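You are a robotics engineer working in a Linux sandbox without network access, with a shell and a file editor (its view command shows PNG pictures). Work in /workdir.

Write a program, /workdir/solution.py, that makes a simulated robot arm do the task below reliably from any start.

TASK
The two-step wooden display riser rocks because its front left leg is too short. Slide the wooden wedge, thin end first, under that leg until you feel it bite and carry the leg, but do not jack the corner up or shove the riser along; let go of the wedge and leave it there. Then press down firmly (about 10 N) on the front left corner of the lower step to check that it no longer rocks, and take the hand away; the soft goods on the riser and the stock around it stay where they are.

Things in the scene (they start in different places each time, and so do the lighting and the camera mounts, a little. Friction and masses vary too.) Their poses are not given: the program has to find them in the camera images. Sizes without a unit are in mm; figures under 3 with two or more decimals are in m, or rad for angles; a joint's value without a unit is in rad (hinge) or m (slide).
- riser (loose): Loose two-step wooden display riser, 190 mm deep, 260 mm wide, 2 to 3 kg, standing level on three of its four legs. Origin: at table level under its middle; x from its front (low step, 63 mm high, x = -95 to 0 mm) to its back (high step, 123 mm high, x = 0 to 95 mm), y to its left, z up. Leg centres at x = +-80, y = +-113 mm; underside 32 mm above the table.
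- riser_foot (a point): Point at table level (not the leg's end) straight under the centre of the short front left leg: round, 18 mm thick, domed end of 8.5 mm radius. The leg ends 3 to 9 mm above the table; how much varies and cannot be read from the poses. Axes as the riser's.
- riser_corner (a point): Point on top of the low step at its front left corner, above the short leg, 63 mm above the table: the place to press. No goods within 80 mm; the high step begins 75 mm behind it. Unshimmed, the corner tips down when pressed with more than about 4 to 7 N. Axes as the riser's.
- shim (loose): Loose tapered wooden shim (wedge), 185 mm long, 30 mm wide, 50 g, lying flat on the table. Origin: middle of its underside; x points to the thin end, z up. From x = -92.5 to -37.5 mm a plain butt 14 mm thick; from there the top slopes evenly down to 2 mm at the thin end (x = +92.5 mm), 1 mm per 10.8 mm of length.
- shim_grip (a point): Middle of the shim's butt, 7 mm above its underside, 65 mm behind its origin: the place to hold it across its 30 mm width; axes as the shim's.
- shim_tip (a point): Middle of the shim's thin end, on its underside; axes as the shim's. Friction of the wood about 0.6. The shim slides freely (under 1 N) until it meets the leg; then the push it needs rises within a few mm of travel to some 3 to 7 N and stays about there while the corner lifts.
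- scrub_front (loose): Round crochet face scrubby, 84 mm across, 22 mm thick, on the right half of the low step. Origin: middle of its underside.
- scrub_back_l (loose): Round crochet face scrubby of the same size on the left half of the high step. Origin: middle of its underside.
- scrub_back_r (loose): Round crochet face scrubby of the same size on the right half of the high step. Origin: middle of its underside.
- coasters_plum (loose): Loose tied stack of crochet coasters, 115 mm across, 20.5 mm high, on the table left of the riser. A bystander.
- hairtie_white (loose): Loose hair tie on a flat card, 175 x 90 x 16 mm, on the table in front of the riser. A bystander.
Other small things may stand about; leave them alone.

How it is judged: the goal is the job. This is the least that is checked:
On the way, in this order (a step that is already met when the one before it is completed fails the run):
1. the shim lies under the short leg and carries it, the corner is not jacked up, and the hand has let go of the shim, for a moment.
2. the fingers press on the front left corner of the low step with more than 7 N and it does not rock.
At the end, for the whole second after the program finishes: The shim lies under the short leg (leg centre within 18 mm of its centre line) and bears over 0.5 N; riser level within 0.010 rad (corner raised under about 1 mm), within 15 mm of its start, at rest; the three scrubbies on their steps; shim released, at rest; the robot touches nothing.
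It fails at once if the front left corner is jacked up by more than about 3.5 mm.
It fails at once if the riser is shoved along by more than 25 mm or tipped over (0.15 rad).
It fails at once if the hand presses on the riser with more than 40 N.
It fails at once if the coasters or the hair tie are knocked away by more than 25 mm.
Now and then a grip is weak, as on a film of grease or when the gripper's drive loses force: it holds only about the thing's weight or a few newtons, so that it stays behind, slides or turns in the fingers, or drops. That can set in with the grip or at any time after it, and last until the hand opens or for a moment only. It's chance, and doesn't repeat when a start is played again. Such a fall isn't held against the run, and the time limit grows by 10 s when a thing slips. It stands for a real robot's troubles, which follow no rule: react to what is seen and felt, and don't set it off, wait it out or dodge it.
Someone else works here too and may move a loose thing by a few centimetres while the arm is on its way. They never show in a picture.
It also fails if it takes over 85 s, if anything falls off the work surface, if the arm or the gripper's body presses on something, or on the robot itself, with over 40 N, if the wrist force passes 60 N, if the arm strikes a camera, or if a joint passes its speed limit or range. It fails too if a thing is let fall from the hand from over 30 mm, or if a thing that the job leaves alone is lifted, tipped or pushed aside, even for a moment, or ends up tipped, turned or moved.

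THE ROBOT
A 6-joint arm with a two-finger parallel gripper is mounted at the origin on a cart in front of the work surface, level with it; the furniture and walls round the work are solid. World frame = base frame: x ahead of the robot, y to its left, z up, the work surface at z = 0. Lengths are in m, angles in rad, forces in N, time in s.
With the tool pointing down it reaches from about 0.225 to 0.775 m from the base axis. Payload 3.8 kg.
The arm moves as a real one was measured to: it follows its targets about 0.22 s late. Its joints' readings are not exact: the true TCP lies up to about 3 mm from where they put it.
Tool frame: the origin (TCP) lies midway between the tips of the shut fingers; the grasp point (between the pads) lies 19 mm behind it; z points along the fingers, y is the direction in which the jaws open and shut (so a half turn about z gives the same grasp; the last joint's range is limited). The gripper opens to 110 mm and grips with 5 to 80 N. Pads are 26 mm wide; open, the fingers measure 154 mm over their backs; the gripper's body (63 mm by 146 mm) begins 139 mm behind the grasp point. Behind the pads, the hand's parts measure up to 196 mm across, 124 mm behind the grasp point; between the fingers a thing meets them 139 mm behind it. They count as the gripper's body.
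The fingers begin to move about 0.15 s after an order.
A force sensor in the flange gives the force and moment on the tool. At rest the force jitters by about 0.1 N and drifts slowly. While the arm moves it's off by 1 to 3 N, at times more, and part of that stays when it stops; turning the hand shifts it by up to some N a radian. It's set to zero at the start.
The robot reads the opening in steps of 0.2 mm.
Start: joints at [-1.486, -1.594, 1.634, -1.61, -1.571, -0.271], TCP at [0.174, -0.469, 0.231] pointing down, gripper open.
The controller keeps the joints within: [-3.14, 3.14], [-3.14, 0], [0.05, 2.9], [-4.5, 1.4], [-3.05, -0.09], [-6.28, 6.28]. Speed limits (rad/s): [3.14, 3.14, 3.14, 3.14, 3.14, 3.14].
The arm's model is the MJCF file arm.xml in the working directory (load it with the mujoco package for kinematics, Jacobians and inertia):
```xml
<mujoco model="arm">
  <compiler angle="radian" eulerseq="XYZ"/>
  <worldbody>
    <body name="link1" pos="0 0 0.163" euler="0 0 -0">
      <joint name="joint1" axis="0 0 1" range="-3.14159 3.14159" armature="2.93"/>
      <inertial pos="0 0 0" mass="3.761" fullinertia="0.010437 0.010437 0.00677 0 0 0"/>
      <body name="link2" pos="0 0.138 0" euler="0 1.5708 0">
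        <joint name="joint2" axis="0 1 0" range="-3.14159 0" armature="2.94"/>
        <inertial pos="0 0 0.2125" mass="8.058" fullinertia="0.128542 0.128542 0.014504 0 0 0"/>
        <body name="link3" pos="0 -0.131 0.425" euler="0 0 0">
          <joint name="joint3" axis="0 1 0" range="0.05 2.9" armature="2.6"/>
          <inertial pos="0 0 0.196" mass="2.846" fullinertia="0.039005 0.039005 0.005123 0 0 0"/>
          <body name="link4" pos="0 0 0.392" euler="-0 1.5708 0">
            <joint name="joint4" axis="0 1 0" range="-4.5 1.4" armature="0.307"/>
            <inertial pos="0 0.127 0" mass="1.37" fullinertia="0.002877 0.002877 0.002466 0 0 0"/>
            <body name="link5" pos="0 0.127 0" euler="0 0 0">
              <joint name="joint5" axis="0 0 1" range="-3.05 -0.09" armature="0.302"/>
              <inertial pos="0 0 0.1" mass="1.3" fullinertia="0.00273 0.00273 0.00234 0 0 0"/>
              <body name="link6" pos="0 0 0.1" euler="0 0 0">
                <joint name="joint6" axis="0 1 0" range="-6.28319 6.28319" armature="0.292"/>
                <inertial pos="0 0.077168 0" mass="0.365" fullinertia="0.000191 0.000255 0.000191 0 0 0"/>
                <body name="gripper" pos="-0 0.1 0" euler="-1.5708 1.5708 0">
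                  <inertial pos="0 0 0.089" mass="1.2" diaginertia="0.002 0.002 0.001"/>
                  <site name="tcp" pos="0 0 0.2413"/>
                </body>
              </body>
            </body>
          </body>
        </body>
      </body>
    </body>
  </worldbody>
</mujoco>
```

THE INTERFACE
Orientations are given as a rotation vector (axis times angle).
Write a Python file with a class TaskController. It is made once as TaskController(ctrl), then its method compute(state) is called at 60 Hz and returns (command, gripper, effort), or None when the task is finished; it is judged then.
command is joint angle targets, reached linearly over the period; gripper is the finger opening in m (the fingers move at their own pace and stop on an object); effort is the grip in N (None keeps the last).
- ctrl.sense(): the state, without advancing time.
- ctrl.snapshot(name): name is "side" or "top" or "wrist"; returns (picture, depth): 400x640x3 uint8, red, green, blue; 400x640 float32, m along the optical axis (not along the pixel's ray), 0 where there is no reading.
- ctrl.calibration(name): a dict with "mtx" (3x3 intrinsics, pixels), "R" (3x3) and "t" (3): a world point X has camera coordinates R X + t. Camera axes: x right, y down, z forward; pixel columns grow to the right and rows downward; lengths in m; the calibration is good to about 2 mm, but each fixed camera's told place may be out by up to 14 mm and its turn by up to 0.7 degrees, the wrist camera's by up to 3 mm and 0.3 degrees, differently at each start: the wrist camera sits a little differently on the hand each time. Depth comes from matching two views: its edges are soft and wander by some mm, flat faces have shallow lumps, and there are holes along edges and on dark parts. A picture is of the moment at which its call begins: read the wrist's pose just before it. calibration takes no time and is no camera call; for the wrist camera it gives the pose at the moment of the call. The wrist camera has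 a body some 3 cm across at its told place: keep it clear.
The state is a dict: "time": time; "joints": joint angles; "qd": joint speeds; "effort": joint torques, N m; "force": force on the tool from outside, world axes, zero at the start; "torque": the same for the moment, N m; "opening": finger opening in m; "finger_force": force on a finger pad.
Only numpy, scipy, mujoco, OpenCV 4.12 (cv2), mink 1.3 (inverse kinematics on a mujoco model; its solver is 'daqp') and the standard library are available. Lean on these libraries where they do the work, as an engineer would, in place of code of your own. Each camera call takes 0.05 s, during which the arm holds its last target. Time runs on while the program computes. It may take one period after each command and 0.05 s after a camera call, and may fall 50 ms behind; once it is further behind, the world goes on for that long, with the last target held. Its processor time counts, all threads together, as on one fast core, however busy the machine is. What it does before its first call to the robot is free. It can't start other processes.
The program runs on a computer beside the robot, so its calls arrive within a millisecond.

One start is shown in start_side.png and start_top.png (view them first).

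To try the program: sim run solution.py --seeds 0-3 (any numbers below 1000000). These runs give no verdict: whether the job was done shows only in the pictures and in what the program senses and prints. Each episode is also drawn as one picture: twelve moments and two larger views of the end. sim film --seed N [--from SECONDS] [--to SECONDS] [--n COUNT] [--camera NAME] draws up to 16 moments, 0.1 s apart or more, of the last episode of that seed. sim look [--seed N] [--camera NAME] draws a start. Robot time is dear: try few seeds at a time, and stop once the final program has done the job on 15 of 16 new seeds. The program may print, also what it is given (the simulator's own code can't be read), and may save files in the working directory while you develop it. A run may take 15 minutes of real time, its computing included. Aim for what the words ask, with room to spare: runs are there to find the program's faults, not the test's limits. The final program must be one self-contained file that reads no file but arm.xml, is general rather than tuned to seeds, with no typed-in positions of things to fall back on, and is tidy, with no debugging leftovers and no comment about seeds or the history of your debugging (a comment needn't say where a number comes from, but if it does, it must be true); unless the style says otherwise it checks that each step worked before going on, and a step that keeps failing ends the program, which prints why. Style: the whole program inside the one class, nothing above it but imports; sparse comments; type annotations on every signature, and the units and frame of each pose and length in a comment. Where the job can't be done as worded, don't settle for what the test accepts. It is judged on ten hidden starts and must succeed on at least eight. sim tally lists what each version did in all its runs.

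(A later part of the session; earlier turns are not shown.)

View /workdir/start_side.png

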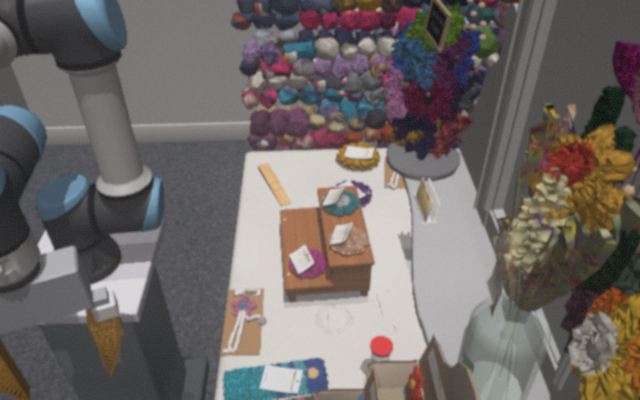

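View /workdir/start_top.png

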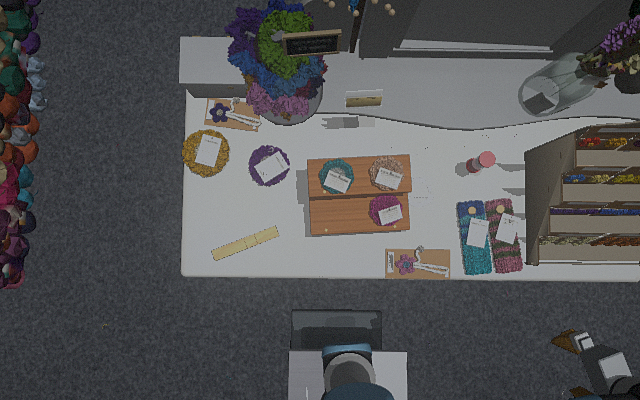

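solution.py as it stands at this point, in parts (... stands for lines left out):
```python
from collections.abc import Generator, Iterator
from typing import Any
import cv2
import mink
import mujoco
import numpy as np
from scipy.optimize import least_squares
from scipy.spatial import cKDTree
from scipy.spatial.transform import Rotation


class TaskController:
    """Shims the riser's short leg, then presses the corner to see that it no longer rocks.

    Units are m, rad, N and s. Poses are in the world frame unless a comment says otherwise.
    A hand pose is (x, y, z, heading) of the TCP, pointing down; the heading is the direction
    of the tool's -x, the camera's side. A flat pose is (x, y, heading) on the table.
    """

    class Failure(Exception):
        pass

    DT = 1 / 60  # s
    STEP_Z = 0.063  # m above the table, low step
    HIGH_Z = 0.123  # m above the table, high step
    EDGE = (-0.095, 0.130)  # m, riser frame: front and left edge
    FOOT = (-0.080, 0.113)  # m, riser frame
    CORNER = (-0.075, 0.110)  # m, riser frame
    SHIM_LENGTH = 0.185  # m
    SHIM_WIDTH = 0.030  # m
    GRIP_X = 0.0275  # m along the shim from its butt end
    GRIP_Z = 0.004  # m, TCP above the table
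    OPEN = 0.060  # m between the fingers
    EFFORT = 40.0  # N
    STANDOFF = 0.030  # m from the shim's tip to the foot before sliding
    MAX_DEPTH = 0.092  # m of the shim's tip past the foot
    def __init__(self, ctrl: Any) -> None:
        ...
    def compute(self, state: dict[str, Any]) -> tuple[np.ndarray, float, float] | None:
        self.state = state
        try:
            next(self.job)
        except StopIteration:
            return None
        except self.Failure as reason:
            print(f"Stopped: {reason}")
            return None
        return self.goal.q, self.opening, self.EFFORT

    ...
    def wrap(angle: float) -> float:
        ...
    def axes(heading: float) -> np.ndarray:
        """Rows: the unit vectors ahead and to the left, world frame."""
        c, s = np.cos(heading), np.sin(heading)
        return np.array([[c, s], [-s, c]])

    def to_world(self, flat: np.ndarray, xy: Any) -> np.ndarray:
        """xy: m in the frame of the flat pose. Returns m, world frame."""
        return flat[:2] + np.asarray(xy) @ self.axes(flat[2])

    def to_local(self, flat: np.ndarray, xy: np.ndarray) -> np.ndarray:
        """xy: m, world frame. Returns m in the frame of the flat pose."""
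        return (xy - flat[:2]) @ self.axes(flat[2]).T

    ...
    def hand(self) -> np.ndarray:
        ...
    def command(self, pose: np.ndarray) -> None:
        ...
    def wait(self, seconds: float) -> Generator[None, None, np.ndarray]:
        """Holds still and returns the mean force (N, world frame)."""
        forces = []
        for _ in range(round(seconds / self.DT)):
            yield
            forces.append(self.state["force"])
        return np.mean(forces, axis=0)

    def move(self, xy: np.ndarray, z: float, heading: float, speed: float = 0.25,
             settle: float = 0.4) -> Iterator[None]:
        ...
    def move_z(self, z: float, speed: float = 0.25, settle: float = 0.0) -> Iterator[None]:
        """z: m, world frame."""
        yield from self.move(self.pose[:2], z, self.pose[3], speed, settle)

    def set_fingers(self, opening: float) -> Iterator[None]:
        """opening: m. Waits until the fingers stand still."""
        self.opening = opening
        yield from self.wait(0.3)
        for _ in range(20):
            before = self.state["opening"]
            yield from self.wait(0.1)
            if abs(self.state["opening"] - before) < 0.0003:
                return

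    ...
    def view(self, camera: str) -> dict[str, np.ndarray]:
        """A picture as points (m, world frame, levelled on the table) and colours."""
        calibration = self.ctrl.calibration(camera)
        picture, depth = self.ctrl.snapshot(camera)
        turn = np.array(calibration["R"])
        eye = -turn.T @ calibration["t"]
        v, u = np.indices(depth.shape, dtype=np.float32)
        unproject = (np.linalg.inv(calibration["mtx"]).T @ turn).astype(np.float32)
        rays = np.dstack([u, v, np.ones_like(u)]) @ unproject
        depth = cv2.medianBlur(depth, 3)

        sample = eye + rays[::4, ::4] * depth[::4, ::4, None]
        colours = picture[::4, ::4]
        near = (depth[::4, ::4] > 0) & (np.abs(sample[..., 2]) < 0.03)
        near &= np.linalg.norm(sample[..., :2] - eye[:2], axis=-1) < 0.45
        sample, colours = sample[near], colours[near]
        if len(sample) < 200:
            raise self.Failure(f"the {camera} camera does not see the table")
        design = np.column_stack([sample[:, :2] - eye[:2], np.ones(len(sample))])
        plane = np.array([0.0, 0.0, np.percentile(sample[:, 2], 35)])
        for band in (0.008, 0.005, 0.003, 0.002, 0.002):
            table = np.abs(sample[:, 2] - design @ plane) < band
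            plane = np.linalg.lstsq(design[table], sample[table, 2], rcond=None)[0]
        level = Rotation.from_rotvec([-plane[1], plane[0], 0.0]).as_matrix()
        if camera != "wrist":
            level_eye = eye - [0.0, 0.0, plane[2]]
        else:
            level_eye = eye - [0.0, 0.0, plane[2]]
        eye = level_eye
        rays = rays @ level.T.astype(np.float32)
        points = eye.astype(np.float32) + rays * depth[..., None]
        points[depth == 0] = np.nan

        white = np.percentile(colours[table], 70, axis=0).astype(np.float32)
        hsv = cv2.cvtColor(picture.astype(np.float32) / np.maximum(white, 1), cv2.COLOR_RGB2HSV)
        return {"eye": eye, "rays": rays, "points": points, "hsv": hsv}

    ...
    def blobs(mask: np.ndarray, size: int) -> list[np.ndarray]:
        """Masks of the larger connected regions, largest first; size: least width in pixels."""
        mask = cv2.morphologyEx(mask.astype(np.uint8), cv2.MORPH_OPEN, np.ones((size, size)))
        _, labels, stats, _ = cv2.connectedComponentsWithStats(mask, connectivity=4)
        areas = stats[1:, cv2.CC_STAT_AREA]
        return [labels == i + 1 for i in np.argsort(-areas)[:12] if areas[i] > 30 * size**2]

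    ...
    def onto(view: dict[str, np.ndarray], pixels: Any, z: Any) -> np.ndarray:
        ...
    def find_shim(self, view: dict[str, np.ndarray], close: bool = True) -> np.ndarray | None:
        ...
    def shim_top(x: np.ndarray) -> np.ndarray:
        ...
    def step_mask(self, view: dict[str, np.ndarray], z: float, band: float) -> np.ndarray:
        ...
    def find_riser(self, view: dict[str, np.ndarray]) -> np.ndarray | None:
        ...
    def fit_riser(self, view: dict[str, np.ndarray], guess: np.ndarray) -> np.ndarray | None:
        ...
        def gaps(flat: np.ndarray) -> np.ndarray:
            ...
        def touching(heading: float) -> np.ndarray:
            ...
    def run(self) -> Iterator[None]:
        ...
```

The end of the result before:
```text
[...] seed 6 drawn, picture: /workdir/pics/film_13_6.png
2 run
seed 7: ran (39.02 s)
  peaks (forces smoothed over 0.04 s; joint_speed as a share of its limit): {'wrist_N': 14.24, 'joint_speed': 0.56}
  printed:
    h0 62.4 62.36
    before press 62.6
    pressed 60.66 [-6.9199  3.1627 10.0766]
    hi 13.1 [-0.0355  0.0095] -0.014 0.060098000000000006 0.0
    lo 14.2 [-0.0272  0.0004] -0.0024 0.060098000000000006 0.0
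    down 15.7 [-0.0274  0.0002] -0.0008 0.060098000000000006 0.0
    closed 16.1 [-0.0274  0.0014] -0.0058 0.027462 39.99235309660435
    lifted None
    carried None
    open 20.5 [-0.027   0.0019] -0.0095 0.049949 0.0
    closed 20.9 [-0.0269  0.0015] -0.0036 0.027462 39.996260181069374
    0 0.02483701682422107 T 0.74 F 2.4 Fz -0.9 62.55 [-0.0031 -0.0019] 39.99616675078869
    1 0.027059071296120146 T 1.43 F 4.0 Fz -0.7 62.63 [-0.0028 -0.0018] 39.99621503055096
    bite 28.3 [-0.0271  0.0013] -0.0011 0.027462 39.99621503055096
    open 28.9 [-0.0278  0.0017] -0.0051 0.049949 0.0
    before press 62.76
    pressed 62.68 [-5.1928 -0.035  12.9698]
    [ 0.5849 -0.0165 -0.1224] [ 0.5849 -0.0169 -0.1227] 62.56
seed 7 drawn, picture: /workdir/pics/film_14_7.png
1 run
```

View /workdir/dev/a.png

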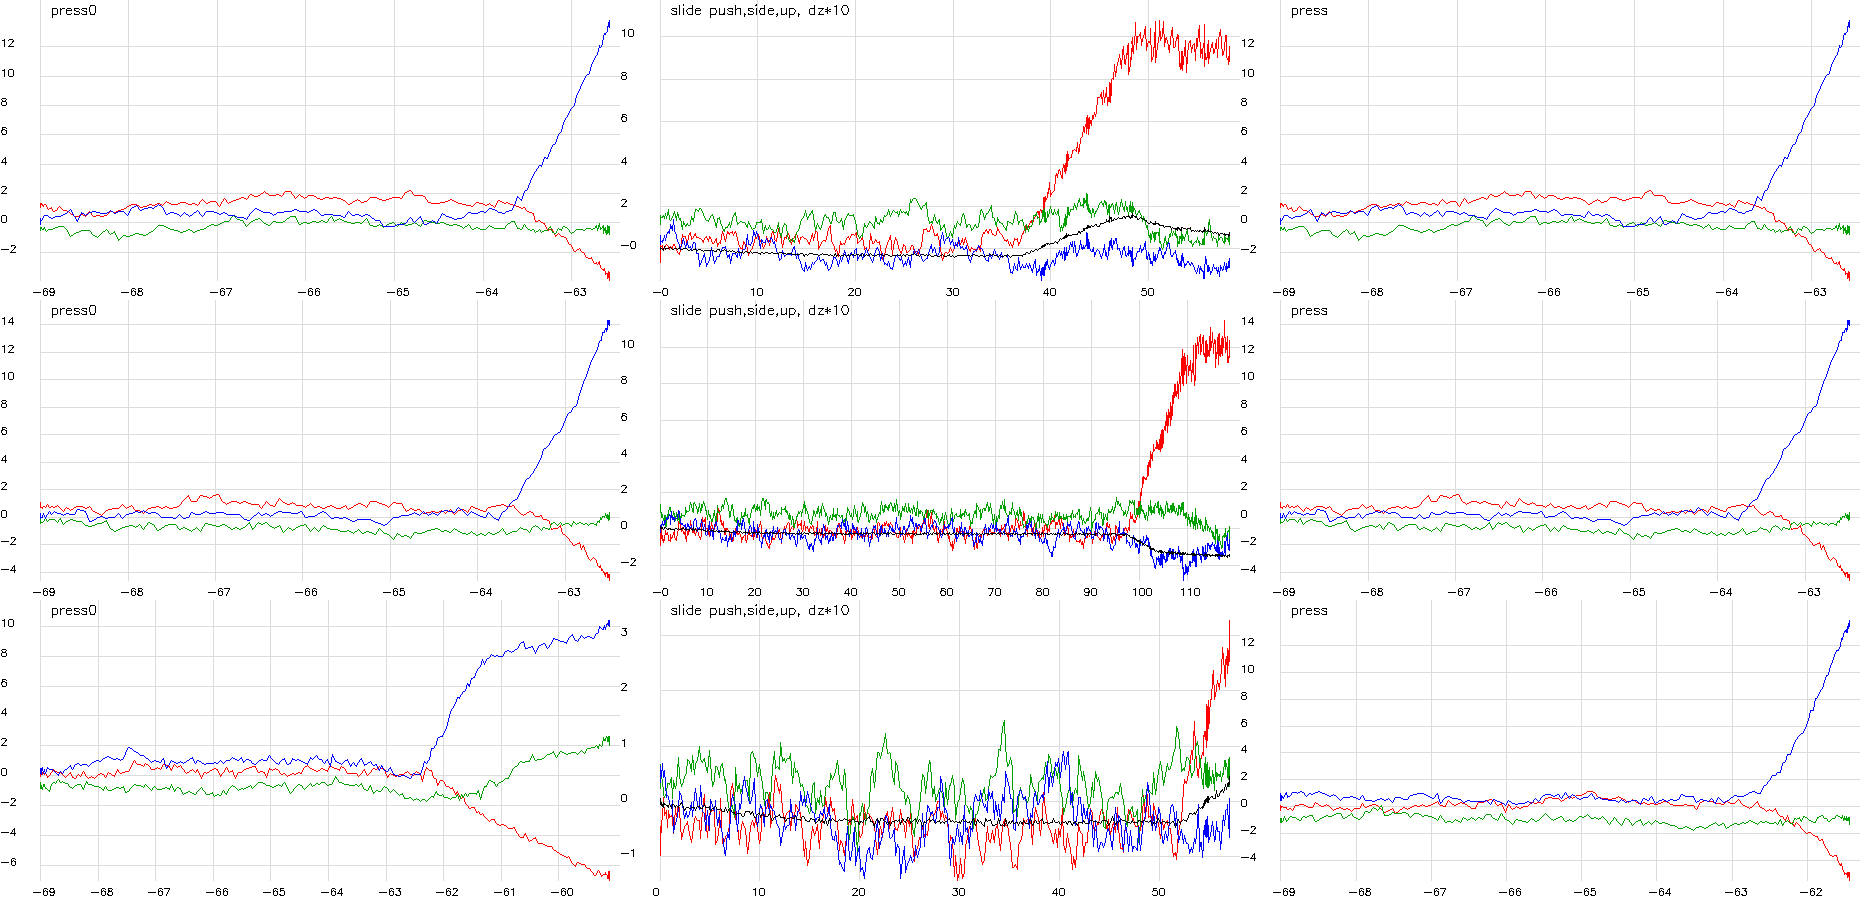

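```bash
cd /workdir; cat > solution.py <<'E'
from collections.abc import Generator, Iterator
from typing import Any

import cv2
import mink
import mujoco
import numpy as np
from scipy.optimize import least_squares
from scipy.spatial import cKDTree
from scipy.spatial.transform import Rotation


class TaskController:
    """Shims the riser's short leg, then presses the corner to see that it no longer rocks.

    Units are m, rad, N and s. A hand pose is (x, y, z, heading) of the TCP in the world frame,
    pointing down; its heading is that of the tool's -x, the camera's side. A flat pose is
    (x, y, heading) on the table in the world frame. The shim's flat pose is the middle of its
    butt end, heading to the tip. The steps are generators that yield once per control period.
    """

    class Failure(Exception):
        """Ends the program."""

    class Setback(Exception):
        """Ends the present try: the hand lets go and looks again."""

    View = dict[str, np.ndarray]

    DT = 1 / 60  # s
    TRIES = 5

    STEP_Z = 0.063  # m, world frame: the low step
    HIGH_Z = 0.123  # m, world frame: the high step
    EDGE = (-0.095, 0.130)  # m, riser frame: x of the front edge, y of the left edge
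    FOOT = (-0.080, 0.113)  # m, riser frame
    CORNER = (-0.075, 0.110)  # m, riser frame
    LENGTH = 0.185  # m, the shim
    THICKNESS = 0.014  # m, the shim's butt
    GRIP_X = 0.0275  # m along the shim from its butt end

    GRIP_Z = 0.004  # m, world frame, as are the next four TCP heights
    CARRY_Z = 0.018
    HOVER_Z = 0.040
    SURVEY_Z = 0.130
    TRAVEL_Z = 0.250
    OPEN = 0.056  # m between the fingers
    STANDOFF = 0.040  # m from the shim's tip to the foot when laid ready
    MAX_DEPTH = 0.090  # m of the shim's tip past the foot

    EFFORT = 40.0  # N
    TOUCH = 1.0  # N of push: the shim has met the leg
    BITE = 4.0  # N of push: it carries the leg
    LEVER = 0.30  # m: pitch moment at the flange per N of push
    PRESS = 10.0  # N
    MAX_RISE = 0.0008  # m that the shim may raise the corner
    MAX_SAG = 0.0004  # m that a firm corner may give under the press

    def __init__(self, ctrl: Any) -> None:
        self.ctrl = ctrl
        model = mujoco.MjModel.from_xml_path("arm.xml")
        self.goal = mink.Configuration(model)
        self.actual = mink.Configuration(model)
        self.task = mink.FrameTask("tcp", "site", position_cost=1.0, orientation_cost=1.0)
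        self.state = ctrl.sense()
        self.goal.update(np.array(self.state["joints"]))
        self.pose = self.hand()  # commanded hand pose
        self.opening = self.OPEN  # m, commanded
        self.holding = False
        self.riser: np.ndarray | None = None  # flat pose
        self.shim: np.ndarray | None = None  # flat pose
        self.clutter = np.empty((0, 2))  # m, world frame: points to keep away from
        self.job = self.run()

    def compute(self, state: dict[str, Any]) -> tuple[np.ndarray, float, float] | None:
        self.state = state
        try:
            next(self.job)
        except StopIteration:
            return None
        except (self.Failure, self.Setback) as reason:
            print(f"Stopped: {reason}")
            return None
        return self.goal.q, self.opening, self.EFFORT

    # The job

    def run(self) -> Iterator[None]:
        self.find_things()
        lane = self.lane()
        yield from self.move_z(self.TRAVEL_Z)
        yield from self.move(self.to_world(lane, (-0.09, 0)), self.TRAVEL_Z, lane[2], 0.35, 0.0)
        level = self.step_height((yield from self.survey()))
        for _ in range(self.TRIES):
            try:
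                yield from self.wedge()
                yield from self.check_seat(level)
                yield from self.press()
                yield from self.check_seat(level)
                print("Done: the shim carries the leg and the corner is firm.")
                return
            except self.Setback as reason:
                print(f"Setback at {self.state['time']:.1f} s: {reason}")
                last = reason
                yield from self.let_go()
                view = yield from self.survey()
                if self.step_height(view) - level > self.MAX_RISE:
                    yield from self.grasp()
                    yield from self.withdraw()
        raise self.Failure(f"{self.TRIES} tries failed, the last because {last}")

    def wedge(self) -> Iterator[None]:
        """Lays the shim ready, takes it afresh so that it lies flat, and slides it home."""
        for _ in range(4):
            yield from self.grasp()
            depth, aside = self.seat()
            askew = abs(self.wrap(self.shim[2] - self.lane()[2]))
            if askew < 0.15 and depth > -0.08 and abs(aside) < (0.020 if depth < -0.02 else 0.007):
                yield from self.slide()
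                yield from self.let_go()
                return
            if self.tip_overlap() > 0:
                yield from self.withdraw()
            else:
                yield from self.carry()
            yield from self.survey()
        raise self.Setback("the shim does not line up with the leg")

    def survey(self) -> Generator[None, None, View]:
        """Measures the riser from above the lane, and the shim if it is in sight."""
        z = self.SURVEY_Z
        for _ in range(5):
            lane = self.lane()
            if self.pose[2] < 0.09:
                yield from self.move_z(0.09)
            yield from self.move(self.to_world(lane, (-0.09, 0)), z, lane[2])
            view = self.view("wrist")
            riser = self.fit_riser(view)
            if riser is None:
                z = self.TRAVEL_Z
                continue
            self.riser = riser
            if z == self.SURVEY_Z and np.linalg.norm(self.lane()[:2] - lane[:2]) < 0.02:
                return view
            z = self.SURVEY_Z
        raise self.Failure("the wrist camera does not find the riser's corner")

    def grasp(self) -> Iterator[None]:
        """Homes in on the shim's butt until it is seen right below, and grips it."""
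        z = self.HOVER_Z if self.seat()[0] > -0.08 and abs(self.seat()[1]) < 0.02 else 0.11
        for _ in range(7):
            yield from self.move(self.to_world(self.shim, (self.GRIP_X, 0)), z, self.shim[2])
            shim = self.find_shim(self.view("wrist"), self.shim)
            if shim is None:
                z = min(z + 0.08, self.TRAVEL_Z)
                continue
            shift = np.linalg.norm(shim[:2] - self.shim[:2])
            self.shim = shim
            if z == self.HOVER_Z and shift < 0.006:
                break
            z = self.HOVER_Z
        else:
            raise self.Failure("the wrist camera does not find the shim")
        yield from self.move(self.to_world(shim, (self.GRIP_X, 0)), self.GRIP_Z, shim[2], 0.05, 0.3)
        yield from self.set_fingers(0.0)
        self.holding = True
        self.check_grip()

    def carry(self) -> Iterator[None]:
        yield from self.move_z(self.CARRY_Z, 0.05, 0.3)
        if self.lift(self.view("wrist")) < 0.6 * (self.CARRY_Z - self.GRIP_Z):
            raise self.Setback("the shim stayed behind")
        lane = self.lane()
        grip = self.to_world(lane, (self.GRIP_X - self.LENGTH - self.STANDOFF, 0))
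        yield from self.move(grip, self.CARRY_Z, lane[2], 0.12, 0.0)
        yield from self.let_go()

    def withdraw(self) -> Iterator[None]:
        """Draws the shim back along the table until its tip is clear of the riser."""
        back = min(self.tip_overlap() + 0.015, 0.14)  # m
        yield from self.move(self.to_world(self.shim, (self.GRIP_X - back, 0)), self.GRIP_Z,
                             self.pose[3], 0.05)
        yield from self.let_go()

    def slide(self) -> Iterator[None]:
        """Pushes until the shim bites; the push is read from the moment, which is less noisy."""
        ahead, left = self.axes(self.pose[3])
        depth, aside = self.seat()  # m
        held = self.butt_in_hand()
        if depth < -0.02:
            shift = ahead * (-0.02 - depth) + left * aside  # m, world frame
            yield from self.move(self.pose[:2] + shift, self.GRIP_Z, self.pose[3], 0.04)
            depth = -0.02

        moments = [self.state["torque"][:2] @ left]
        touched = None  # m: the depth at which the shim met the leg
        next_look = depth + 0.015  # m
        while depth < self.MAX_DEPTH:
            step = (0.010 if touched is None else 0.003) * self.DT  # m
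            self.command(self.pose + np.array([*(ahead * step), 0, 0]))
            depth += step
            yield
            self.check_grip()
            moments.append(self.state["torque"][:2] @ left)
            if touched is None:
                free = np.median(moments[-120:-60] or moments[:1])
            push = (np.mean(moments[-3:]) - free) / self.LEVER
            if push > self.BITE:
                break
            if touched is None and push > self.TOUCH:
                touched = depth
            spent = touched is not None and depth > touched + 0.005
            if spent or (touched is None and depth > next_look):
                next_look = depth + 0.015
                if abs(self.butt_in_hand() - held) > 0.002:
                    raise self.Setback("the shim slid in the fingers")
            if spent and push > self.BITE / 2:
                break
            if spent:
                touched = None
        else:
            raise self.Setback("the shim went all the way in without biting")
        yield from self.wait(0.4)

    def let_go(self) -> Iterator[None]:
        """Sets the shim down if it is in the air, opens the fingers and lifts them clear."""
        holding, self.holding = self.holding, False
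        if holding:
            if self.pose[2] > self.GRIP_Z + 0.001:
                yield from self.wait(0.4)
                lift = np.clip(self.lift(self.view("wrist")), 0, self.pose[2] - self.GRIP_Z)
                yield from self.move_z(self.pose[2] - lift, 0.03, 0.3)
            self.shim = np.append(self.to_world(self.pose[[0, 1, 3]], (-self.GRIP_X, 0)),
                                  self.pose[3])
            yield from self.set_fingers(self.OPEN)
            if self.state["opening"] < self.OPEN - 0.01:
                raise self.Failure("the fingers do not open")
        yield from self.move_z(max(self.pose[2], 0.09), 0.15)
        self.opening = self.OPEN

    def check_seat(self, level: float) -> Iterator[None]:
        """level: m, world frame, the corner's height before shimming."""
        view = yield from self.survey()
        shim = self.find_shim(view, self.shim)
        if shim is None:
            raise self.Setback("the shim is not seen at the leg")
        self.shim = shim
        depth, aside = self.seat()
        if depth < 0.003 or abs(aside) > 0.010:
            raise self.Setback("the leg does not stand on the shim")
        if self.step_height(view) - level > self.MAX_RISE:
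            raise self.Setback("the corner is raised")

    def press(self) -> Iterator[None]:
        """Presses straight down on the corner and watches how far it gives."""
        self.opening = 0.0
        corner, heading = self.to_world(self.riser, self.CORNER), self.riser[2] - np.pi / 2
        yield from self.move(corner, self.STEP_Z + 0.035, heading, 0.15, 0.0)
        yield from self.move_z(self.STEP_Z + 0.006, 0.05, 0.4)
        rest = yield from self.wait(0.3)
        before = self.step_height(self.view("wrist"))

        touching, steady = False, 0.0
        for _ in range(round(10 / self.DT)):
            error = self.state["force"] - rest - [0, 0, self.PRESS]
            touching = touching or error[2] > 2.5 - self.PRESS
            velocity = 0.00015 * error if touching else np.array([0, 0, -0.003])  # m/s
            self.command(self.pose + np.append(velocity * self.DT, 0))
            yield
            steady = steady + self.DT if abs(error[2]) < 1.5 else 0.0
            if steady > 1.0 or self.pose[2] < self.STEP_Z - 0.007:
                break
        sag = before - self.step_height(self.view("wrist"))
        yield from self.move_z(0.09, 0.05)
        self.opening = self.OPEN
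        if sag > self.MAX_SAG:
            raise self.Setback(f"the corner still rocks by {sag * 1000:.1f} mm")
        if steady <= 1.0:
            raise self.Setback("the press did not reach its force")

    def check_grip(self) -> None:
        if not 0.020 < self.state["opening"] < 0.036:
            raise self.Setback("the shim is not between the fingers")
        if self.state["finger_force"] < self.EFFORT / 2:
            raise self.Setback("the grip is weak")

    # Geometry

    @staticmethod
    def wrap(angle: float) -> float:
        return (angle + np.pi) % (2 * np.pi) - np.pi

    @staticmethod
    def axes(heading: float) -> np.ndarray:
        """Rows: the unit vectors ahead and to the left, world frame."""
        c, s = np.cos(heading), np.sin(heading)
        return np.array([[c, s], [-s, c]])

    def to_world(self, flat: np.ndarray, xy: Any) -> np.ndarray:
        """xy: m in the frame of the flat pose. Returns m, world frame."""
        return flat[:2] + np.asarray(xy) @ self.axes(flat[2])

    def to_local(self, flat: np.ndarray, xy: np.ndarray) -> np.ndarray:
        """xy: m, world frame. Returns m in the frame of the flat pose."""
        return (xy - flat[:2]) @ self.axes(flat[2]).T

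    def lane(self) -> np.ndarray:
        """Flat pose of the foot, heading in from the riser's left along the freest line."""
        foot = self.to_world(self.riser, self.FOOT)
        clutter = cKDTree(self.clutter)
        track = np.outer(np.linspace(-0.21, -0.08, 8), (1, 0))  # m, lane frame
        turns = np.linspace(-0.3, 0.3, 25)
        lanes = [np.append(foot, self.riser[2] - np.pi / 2 + turn) for turn in turns]
        room = np.array([clutter.query(self.to_world(lane, track))[0].min() for lane in lanes])
        return lanes[np.argmax(np.minimum(room, 0.10) - 0.02 * np.abs(turns))]

    def seat(self) -> tuple[float, float]:
        """m, shim frame: how far the tip is past the foot, and the foot left of the centre line."""
        x, y = self.to_local(self.shim, self.to_world(self.riser, self.FOOT))
        return self.LENGTH - x, y

    def tip_overlap(self) -> float:
        """m, riser frame: how far the shim's tip reaches in past the left edge."""
        tip = self.to_local(self.riser, self.to_world(self.shim, (self.LENGTH, 0)))
        return self.EDGE[1] - tip[1]

    def shim_top(self, x: np.ndarray) -> np.ndarray:
        """The shim's thickness (m) at x m from its butt end."""
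        return np.interp(x, [0.055, self.LENGTH], [self.THICKNESS, 0.002])

    # Motion

    def hand(self) -> np.ndarray:
        """Measured hand pose."""
        self.actual.update(np.array(self.state["joints"]))
        tcp = self.actual.get_transform_frame_to_world("tcp", "site")
        back = tcp.rotation().as_matrix()[:, 0]
        return np.append(tcp.translation(), np.arctan2(-back[1], -back[0]))

    def command(self, pose: np.ndarray) -> None:
        """pose: a hand pose near the last one."""
        turn = mink.SO3.from_z_radians(pose[3]) @ mink.SO3.from_y_radians(np.pi)
        self.task.set_target(mink.SE3.from_rotation_and_translation(turn, pose[:3]))
        for _ in range(2):
            step = mink.solve_ik(self.goal, [self.task], 1.0, "daqp", damping=1e-9)
            self.goal.integrate_inplace(step, 1.0)
        self.pose = pose

    def wait(self, seconds: float) -> Generator[None, None, np.ndarray]:
        """Holds still and returns the mean force (N, world frame)."""
        forces = []
        for _ in range(round(seconds / self.DT)):
            yield
            forces.append(self.state["force"])
        return np.mean(forces, axis=0)

    def move(self, xy: np.ndarray, z: float, heading: float, speed: float = 0.25,
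             settle: float = 0.4) -> Iterator[None]:
        """Straight move to xy, z (m, world frame) at no more than a mean speed in m/s."""
        start = self.pose
        delta = np.array([*xy, z, heading]) - start
        delta[3] = self.wrap(delta[3])
        if np.abs(delta).max() < 1e-6 and not settle:
            return
        seconds = 0.35 + max(np.linalg.norm(delta[:3]), abs(delta[3]) / 4) / speed
        limit = np.linalg.norm(self.state["force"]) + 18.0  # N
        for u in np.linspace(0, 1, round(seconds / self.DT) + 1)[1:]:
            self.command(start + delta * u**3 * (10 - 15 * u + 6 * u**2))
            yield
            if np.linalg.norm(self.state["force"]) > limit:
                self.command(self.hand())
                raise self.Setback("the hand ran into something")
            if self.holding:
                self.check_grip()
        if settle:
            yield from self.wait(settle)

    def move_z(self, z: float, speed: float = 0.25, settle: float = 0.0) -> Iterator[None]:
        """z: m, world frame."""
        yield from self.move(self.pose[:2], z, self.pose[3], speed, settle)

    def set_fingers(self, opening: float) -> Iterator[None]:
        """opening: m. Waits until the fingers stand still."""
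        self.opening = opening
        yield from self.wait(0.3)
        for _ in range(20):
            before = self.state["opening"]
            yield from self.wait(0.1)
            if abs(self.state["opening"] - before) < 0.0003:
                return

    # Vision

    def view(self, camera: str) -> View:
        """A picture as points (m, world frame) and colours, levelled and whitened on the table."""
        self.state = self.ctrl.sense()
        calibration = self.ctrl.calibration(camera)
        picture, depth = self.ctrl.snapshot(camera)
        turn = np.array(calibration["R"])
        eye = -turn.T @ calibration["t"]
        v, u = np.indices(depth.shape, dtype=np.float32)
        unproject = (np.linalg.inv(calibration["mtx"]).T @ turn).astype(np.float32)
        rays = np.dstack([u, v, np.ones_like(u)]) @ unproject
        depth = cv2.medianBlur(depth, 3)

        sample = eye + rays[::4, ::4] * depth[::4, ::4, None]
        near = (depth[::4, ::4] > 0) & (np.abs(sample[..., 2]) < 0.03)
        near &= np.linalg.norm(sample[..., :2] - eye[:2], axis=-1) < 0.45
        sample, colours = sample[near], picture[::4, ::4][near]
        if len(sample) < 200:
            raise self.Failure(f"the {camera} camera does not see the table")
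        design = np.column_stack([sample[:, :2] - eye[:2], np.ones(len(sample))])
        plane = np.array([0.0, 0.0, np.percentile(sample[:, 2], 35)])
        for band in (0.008, 0.005, 0.003, 0.002, 0.002):  # m
            table = np.abs(sample[:, 2] - design @ plane) < band
            plane = np.linalg.lstsq(design[table], sample[table, 2], rcond=None)[0]
        eye[2] -= plane[2]
        rays = rays @ Rotation.from_rotvec([plane[1], -plane[0], 0]).as_matrix().astype(np.float32)
        points = eye.astype(np.float32) + rays * depth[..., None]
        points[depth == 0] = np.nan

        white = np.maximum(np.percentile(colours[table], 70, axis=0), 1)
        hsv = cv2.cvtColor(picture / white.astype(np.float32), cv2.COLOR_RGB2HSV)
        return {"eye": eye, "rays": rays, "points": points, "hsv": hsv}

    @staticmethod
    def blobs(mask: np.ndarray, size: int) -> list[np.ndarray]:
        """Masks of the larger connected regions, largest first; size: least width in pixels."""
        mask = cv2.morphologyEx(mask.astype(np.uint8), cv2.MORPH_OPEN, np.ones((size, size)))
        _, labels, stats, _ = cv2.connectedComponentsWithStats(mask, connectivity=4)
        areas = stats[1:, cv2.CC_STAT_AREA]
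        return [labels == i + 1 for i in np.argsort(-areas)[:20] if areas[i] > 30 * size**2]

    @staticmethod
    def onto(view: View, pixels: Any, z: Any) -> np.ndarray:
        """Where the pixels' rays reach the height z (all m, world frame)."""
        rays = view["rays"][pixels]
        return view["eye"][:2] + rays[:, :2] * ((z - view["eye"][2]) / rays[:, 2])[:, None]

    def find_things(self) -> None:
        """Rough poses of the riser and the shim, and what else stands about, from overhead."""
        for _ in range(5):
            view = self.view("top")
            self.riser, self.shim = self.find_riser(view), self.find_shim(view, None)
            if self.riser is not None and self.shim is not None:
                break
        else:
            missing = "riser" if self.riser is None else "shim"
            raise self.Failure(f"the top camera does not find the {missing}")
        uneven = (np.abs(view["points"][..., 2]) > 0.010).astype(np.uint8)
        uneven = cv2.morphologyEx(uneven, cv2.MORPH_OPEN, np.ones((3, 3))) > 0
        xy = self.onto(view, uneven, np.maximum(view["points"][uneven][:, 2], 0))
        on_riser = np.abs(self.to_local(self.riser, xy)) < np.abs(self.EDGE) + 0.025
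        on_shim = np.abs(self.to_local(self.shim, xy) - (self.LENGTH / 2, 0)) < (0.11, 0.03)
        near = np.linalg.norm(xy - self.to_world(self.riser, self.FOOT), axis=1) < 0.4
        self.clutter = xy[near & ~on_riser.all(axis=1) & ~on_shim.all(axis=1)]

    def find_shim(self, view: View, guess: np.ndarray | None) -> np.ndarray | None:
        """The shim's flat pose; given a guess, the view is close and may show only a part."""
        hue, saturation, value = np.moveaxis(view["hsv"], -1, 0)
        height = view["points"][..., 2]
        wood = (hue > 18) & (hue < 65) & (saturation > 0.19) & (saturation < 0.56) & (value > 0.2)
        wood &= ~(np.abs(height - 0.008) > 0.018)
        # Least width in pixels, least length in m, greatest misfit to the profile in m.
        size, shortest, misfit = (3, 0.16, 0.004) if guess is None else (7, 0.06, 0.002)
        best = None
        for blob in self.blobs(wood, size):
            points = view["points"][blob & np.isfinite(height)]
            if len(points) < 200:
                continue
            xy, z = points[:, :2], points[:, 2]
            ahead = np.linalg.eigh(np.cov(xy.T))[1][:, 1]
            if np.cov(xy @ ahead, z)[0, 1] > 0:
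                ahead = -ahead
            flat = np.append(xy.mean(axis=0), np.arctan2(ahead[1], ahead[0]))
            local = self.to_local(flat, xy)
            low, high = np.percentile(local, [0.5, 99.5], axis=0)
            length, width = high - low
            if not (shortest < length < 0.205 and 0.022 < width < 0.040):
                continue
            if guess is not None and abs(self.wrap(flat[2] - guess[2])) > 1.2:
                continue
            error = np.median(np.abs(z - self.shim_top(local[:, 0] - low[0])))
            if error < misfit:
                flat[:2] = self.to_world(flat, (low[0], 0))
                best, misfit = (flat, blob), error
        return None if best is None else self.fit_shim(view, *best)

    def fit_shim(self, view: View, flat: np.ndarray, blob: np.ndarray) -> np.ndarray:
        """Refines the flat pose on the colour outline, which is sharper than the depth."""
        xy = self.onto(view, blob, self.THICKNESS)
        for _ in range(2):
            xy = self.onto(view, blob, self.shim_top(self.to_local(flat, xy)[:, 0]))
        local = self.to_local(flat, xy)  # m, shim frame
        # The fingers may cover the sides between the first two stations.
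        stations = np.append(0.007, np.arange(0.050, local[:, 0].max() - 0.010, 0.004))
        cuts = [local[np.abs(local[:, 0] - x) < 0.004, 1] for x in stations]
        centres = [(x, (cut.min() + cut.max()) / 2) for x, cut in zip(stations, cuts) if len(cut)]
        if len(centres) > 3:
            slope, offset = np.polyfit(*np.transpose(centres), 1)
            flat = np.append(self.to_world(flat, (0, offset)), flat[2] + slope)
            local = self.to_local(flat, xy)
        end = np.percentile(local[np.abs(local[:, 1]) < 0.008, 0], 0.5)
        return np.append(self.to_world(flat, (end - 0.0005, 0)), flat[2])

    def butt_in_hand(self) -> float:
        """m that the gripped shim's butt end lies ahead of the TCP."""
        view = self.view("wrist")
        hand = self.hand()[[0, 1, 3]]
        shim = self.find_shim(view, hand)
        if shim is None:
            raise self.Setback("the shim is not seen in the fingers")
        return self.to_local(hand, shim[:2])[0]

    def lift(self, view: View) -> float:
        """m between the table and the butt in the fingers."""
        local = self.to_local(self.hand()[[0, 1, 3]], view["points"][..., :2])
        heights = view["points"][(np.abs(local) < (0.012, 0.006)).all(axis=-1)][:, 2]
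        return np.median(heights) - self.THICKNESS if len(heights) else 0.0

    @staticmethod
    def step_mask(view: View, z: float, band: float) -> np.ndarray:
        """Wood within band m of the height z m, world frame."""
        hue, saturation, _ = np.moveaxis(view["hsv"], -1, 0)
        wood = (hue > 8) & (hue < 45) & (saturation > 0.3)
        return wood & (np.abs(view["points"][..., 2] - z) < band)

    def find_riser(self, view: View) -> np.ndarray | None:
        """Rough flat pose from a picture of the whole riser."""
        high = view["points"][self.step_mask(view, self.HIGH_Z, 0.012)][:, :2]
        for blob in self.blobs(self.step_mask(view, self.STEP_Z, 0.012), 3):
            front = view["points"][blob][:, :2]
            back = high[cKDTree(front).query(high)[0] < 0.11]
            if len(back) < 200:
                continue
            middle, sides, degrees = cv2.minAreaRect(np.vstack([front, back]) * 1000)  # mm
            if abs(min(sides) - 190) > 30 or abs(max(sides) - 260) > 30:
                continue
            heading = np.radians(degrees + (90 if sides[0] > sides[1] else 0))
            if (back.mean(axis=0) - front.mean(axis=0)) @ self.axes(heading)[0] < 0:
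                heading += np.pi
            return np.append(np.array(middle) / 1000, self.wrap(heading))
        return None

    def fit_riser(self, view: View) -> np.ndarray | None:
        """Flat pose from the low step's front and left edges."""
        blobs = self.blobs(self.step_mask(view, self.STEP_Z, 0.005), 5)
        if not blobs:
            return None
        step = blobs[0].astype(np.uint8)
        u, v = cv2.findContours(step, cv2.RETR_EXTERNAL, cv2.CHAIN_APPROX_NONE)[0][0][:, 0].T
        inside = (np.minimum(u, v) > 3) & (u < step.shape[1] - 4)
        if inside.sum() < 100:
            return None
        xy = self.onto(view, (v[inside], u[inside]), self.STEP_Z)

        def gaps(flat: np.ndarray) -> np.ndarray:
            """m from each outline point to the two edges."""
            return np.abs(self.to_local(flat, xy) - self.EDGE)

        def nearest(flat: np.ndarray) -> np.ndarray:
            return gaps(flat).min(axis=1)

        starts = []
        for heading in self.riser[2] + np.arange(-0.4, 0.4, 0.01):
            local = xy @ self.axes(heading).T
            corner = np.array([np.percentile(local[:, 0], 3), np.percentile(local[:, 1], 97)])
            starts.append(np.append((corner - self.EDGE) @ self.axes(heading), heading))
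        start = starts[np.argmax([np.sum(nearest(flat) < 0.002) for flat in starts])]
        flat = least_squares(nearest, start, loss="arctan", f_scale=0.002, x_scale=[1, 1, 10]).x
        return flat if np.sum(gaps(flat) < 0.002, axis=0).min() > 40 else None

    def step_height(self, view: View) -> float:
        """m, world frame: the low step's height near the corner."""
        points = view["points"][self.step_mask(view, self.STEP_Z, 0.010)]
        local = self.to_local(self.riser, points[:, :2])  # m, riser frame
        patch = points[(np.abs(local - (-0.065, 0.090)) < (0.020, 0.028)).all(axis=1), 2]
        if len(patch) < 100:
            raise self.Setback("the riser's corner is not where it was")
        return float(np.median(patch))
E
cat > dev/tail.py <<'E'

import pickle,time
Base=TaskController
class Spy:
    def __init__(s,c): s.c=c;s.shots=[]
    def sense(s): return s.c.sense()
    def calibration(s,n): s.cal=s.c.calibration(n);return s.cal
    def snapshot(s,n):
        st=s.c.sense();r=s.c.snapshot(n);s.shots.append((n,r,s.cal,st,None));return r
class TaskController(Base):
    def __init__(s,c): super().__init__(Spy(c));s.log=[];s.tag='';s.notes=[];np.set_printoptions(precision=4,suppress=True)
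    def compute(s,st):
        s.state=st;s.log.append((s.tag,st,s.pose.copy(),s.hand()))
        r=super().compute(st)
        if r is None:
            print(' | '.join(s.notes));pickle.dump((s.ctrl.shots,s.log),open(f'dev/run_{time.time_ns()}.pkl','wb'))
        return r
    def note(s,x): s.notes.append(f"{s.state['time']:.0f}s "+x)
    def slide(s):
        s.tag='slide';s.note('seat %.1f %.1f'%tuple(1e3*np.array(s.seat()))+' turn %.2f'%(s.pose[3]-s.riser[2]+np.pi/2));t0=s.state['torque'];s.b=[]
        try: yield from super().slide()
        finally: s.tag='';s.note('slid push %.1f'%((s.state['torque']-t0)[:2]@s.axes(s.pose[3])[1]/.3)+' butt '+','.join('%.1f'%(1e3*b) for b in s.b))
    def butt_in_hand(s):
        r=super().butt_in_hand();s.b.append(r);return r
    def press(s):
        s.tag='press'
        try: yield from super().press()
        finally: s.tag=''
    def step_height(s,v):
        h=super().step_height(v);s.note('h %.2f'%(h*1e3)+(' F'+str(s.state['force'].round(1)) if s.tag=='press' else ' foot '+str((s.lane()[:2]*1e3).round(1))+' seat %.1f %.1f'%tuple(1e3*np.array(s.seat()))));return h
E
cat solution.py dev/tail.py > dev/dbg.py; sim run dev/dbg.py --seeds 0-3; python dev/plot.py 'dev/run_*.pkl' 4
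```

View /workdir/dev/a.png

```text
seed 0: ran (42.17 s, 0.05 s of it while the program computed)
  peaks (forces smoothed over 0.04 s; joint_speed as a share of its limit): {'wrist_N': 9.17, 'joint_speed': 0.51}
  printed:
    Done: the shim carries the leg and the corner is firm.
    4s h 62.50 foot [526.2  32.2] seat -115.8 159.4 | 19s seat -39.5 -0.9 turn 0.31 | 29s slid push 4.7 butt -27.4,-27.3,-27.3,-27.4,-27.4,-28.1 | 32s h 62.65 foot [526.3  31.9] seat 60.8 0.3 | 34s h 62.61 F[ 2.7 -1.2  0.4] | 39s h 62.44 F[ 1.5 -1.3  9.8] | 41s h 62.68 foot [526.3  32. ] seat 60.2 0.2
seed 1: ran (38.63 s, 0.05 s of it while the program computed)
  peaks (forces smoothed over 0.04 s; joint_speed as a share of its limit): {'wrist_N': 8.87, 'joint_speed': 0.54}
  printed:
    Done: the shim carries the leg and the corner is firm.
    4s h 62.38 foot [482.1  91.4] seat -108.7 -21.1 | 18s seat -39.4 1.4 turn -0.01 | 25s slid push 4.4 butt -26.8,-26.8,-26.8,-27.4 | 27s h 62.61 foot [482.5  91.2] seat 28.9 -1.1 | 30s h 62.52 F[-0.7 -0.3  0.7] | 35s h 62.32 F[-1.6 -0.3  9.8] | 37s h 62.57 foot [482.4  91.2] seat 28.6 -1.0
seed 2: ran (40.88 s, 0.07 s of it while the program computed)
  peaks (forces smoothed over 0.04 s; joint_speed as a share of its limit): {'wrist_N': 9.94, 'joint_speed': 0.54}; upsets: ['shim was moved 19 mm at 4.6 s']
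  printed:
    Done: the shim carries the leg and the corner is firm.
    4s h 62.63 foot [507.   34.9] seat -160.0 65.1 | 18s seat -40.1 0.3 turn 0.15 | 28s slid push 4.6 butt -27.5,-27.4,-27.5,-27.5,-27.6 | 30s h 62.89 foot [507.1  34.7] seat 48.8 -0.8 | 33s h 62.80 F[-1.2 -1.   0.9] | 37s h 62.60 F[-2.2 -0.4  9.9] | 39s h 62.87 foot [507.2  34.8] seat 48.4 -0.7
seed 3: ran (38.58 s, 0.12 s of it while the program computed)
  peaks (forces smoothed over 0.04 s; joint_speed as a share of its limit): {'wrist_N': 9.78, 'joint_speed': 0.53}; upsets: ['shim was moved 25 mm at 3.2 s']
  printed:
    Done: the shim carries the leg and the corner is firm.
    4s h 62.22 foot [476.7  10.4] seat -175.9 141.2 | 19s seat -40.5 -0.9 turn -0.01 | 25s slid push 4.9 butt -27.6,-27.5,-27.5 | 27s h 62.42 foot [476.5  10.4] seat 15.2 -0.9 | 30s h 62.31 F[ 0.7 -0.1  0.1] | 35s h 62.10 F[-0.4  0.3  9.5] | 37s h 62.47 foot [476.6  10. ] seat 15.2 -0.9
seed 0 drawn, picture: /workdir/pics/film_18_0.png
seed 1 drawn, picture: /workdir/pics/film_18_1.png
seed 2 drawn, picture: /workdir/pics/film_18_2.png
seed 3 drawn, picture: /workdir/pics/film_18_3.png
4 run
```

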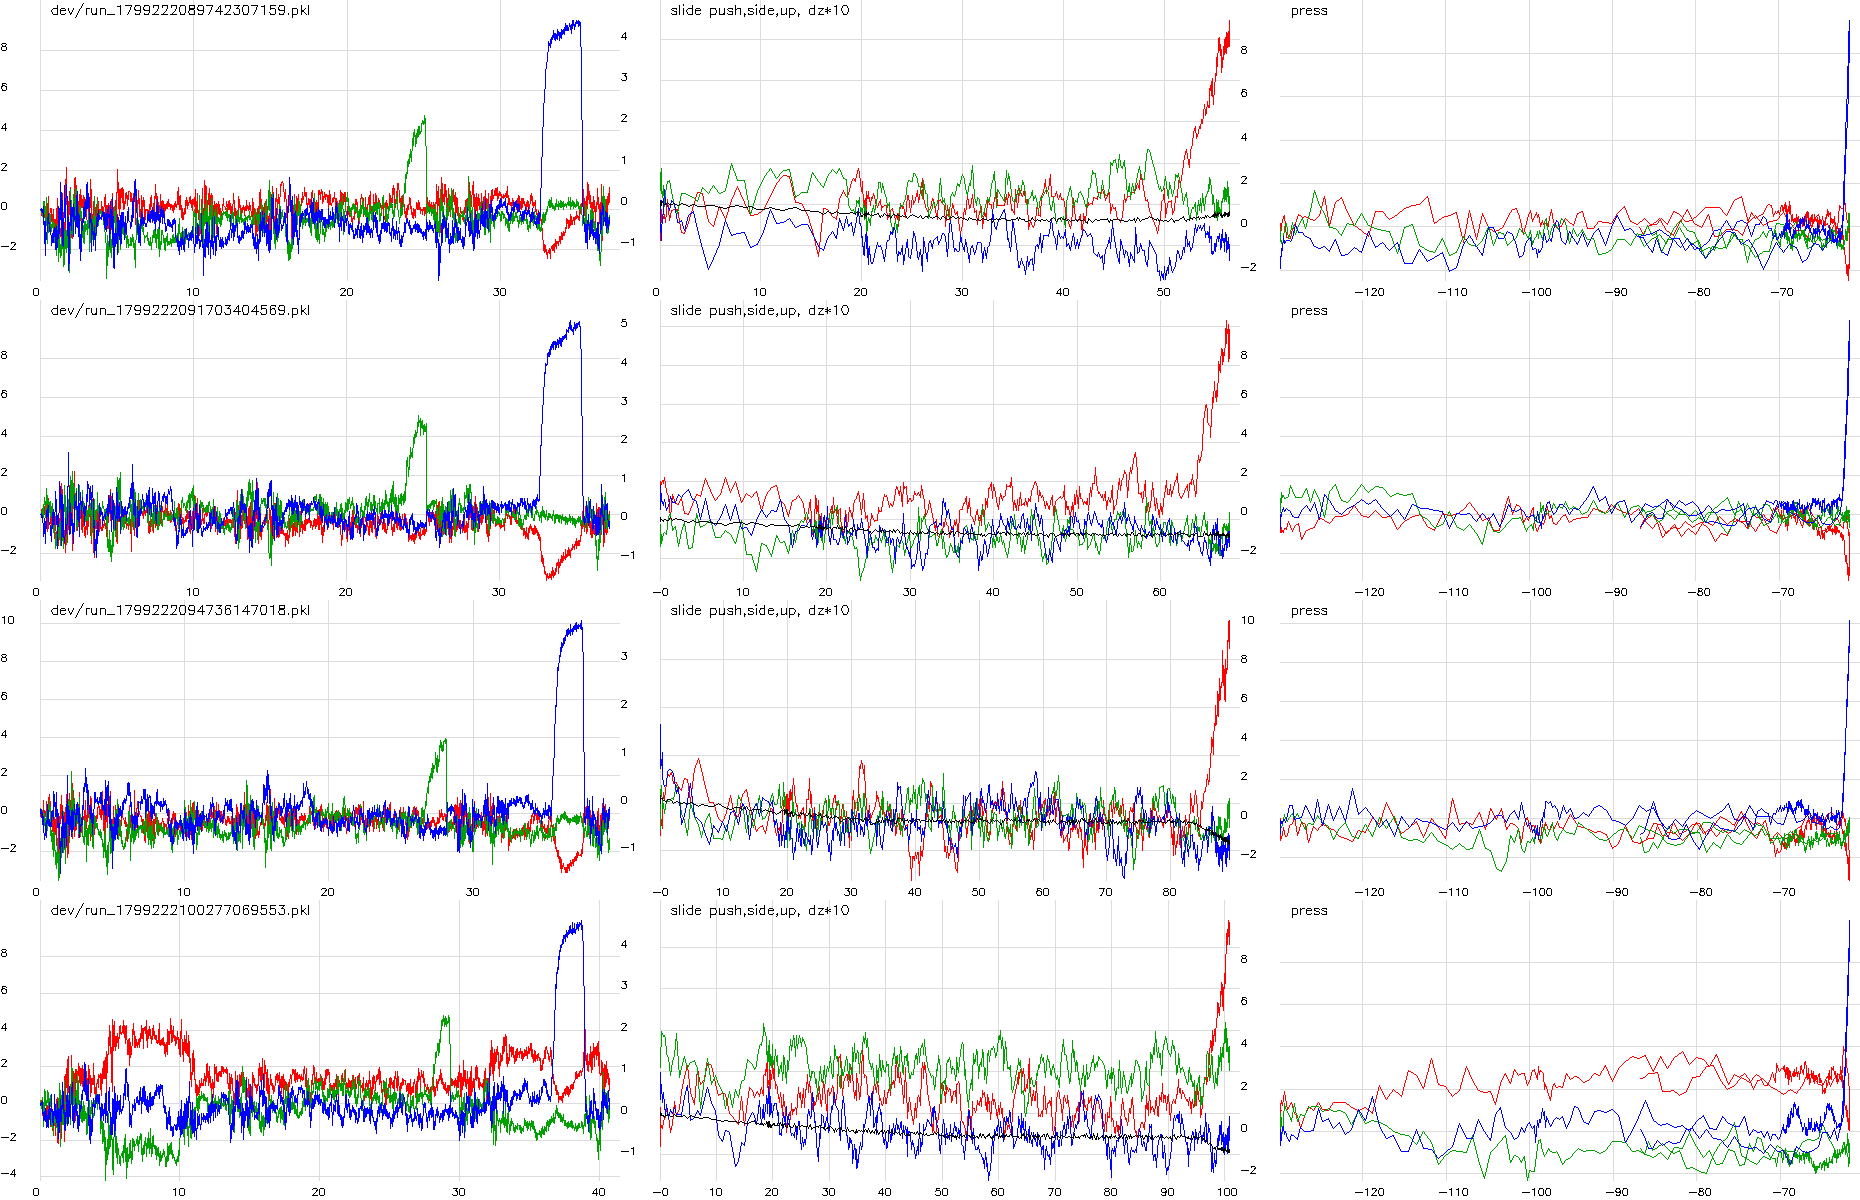

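View /workdir/pics/film_18_0.png

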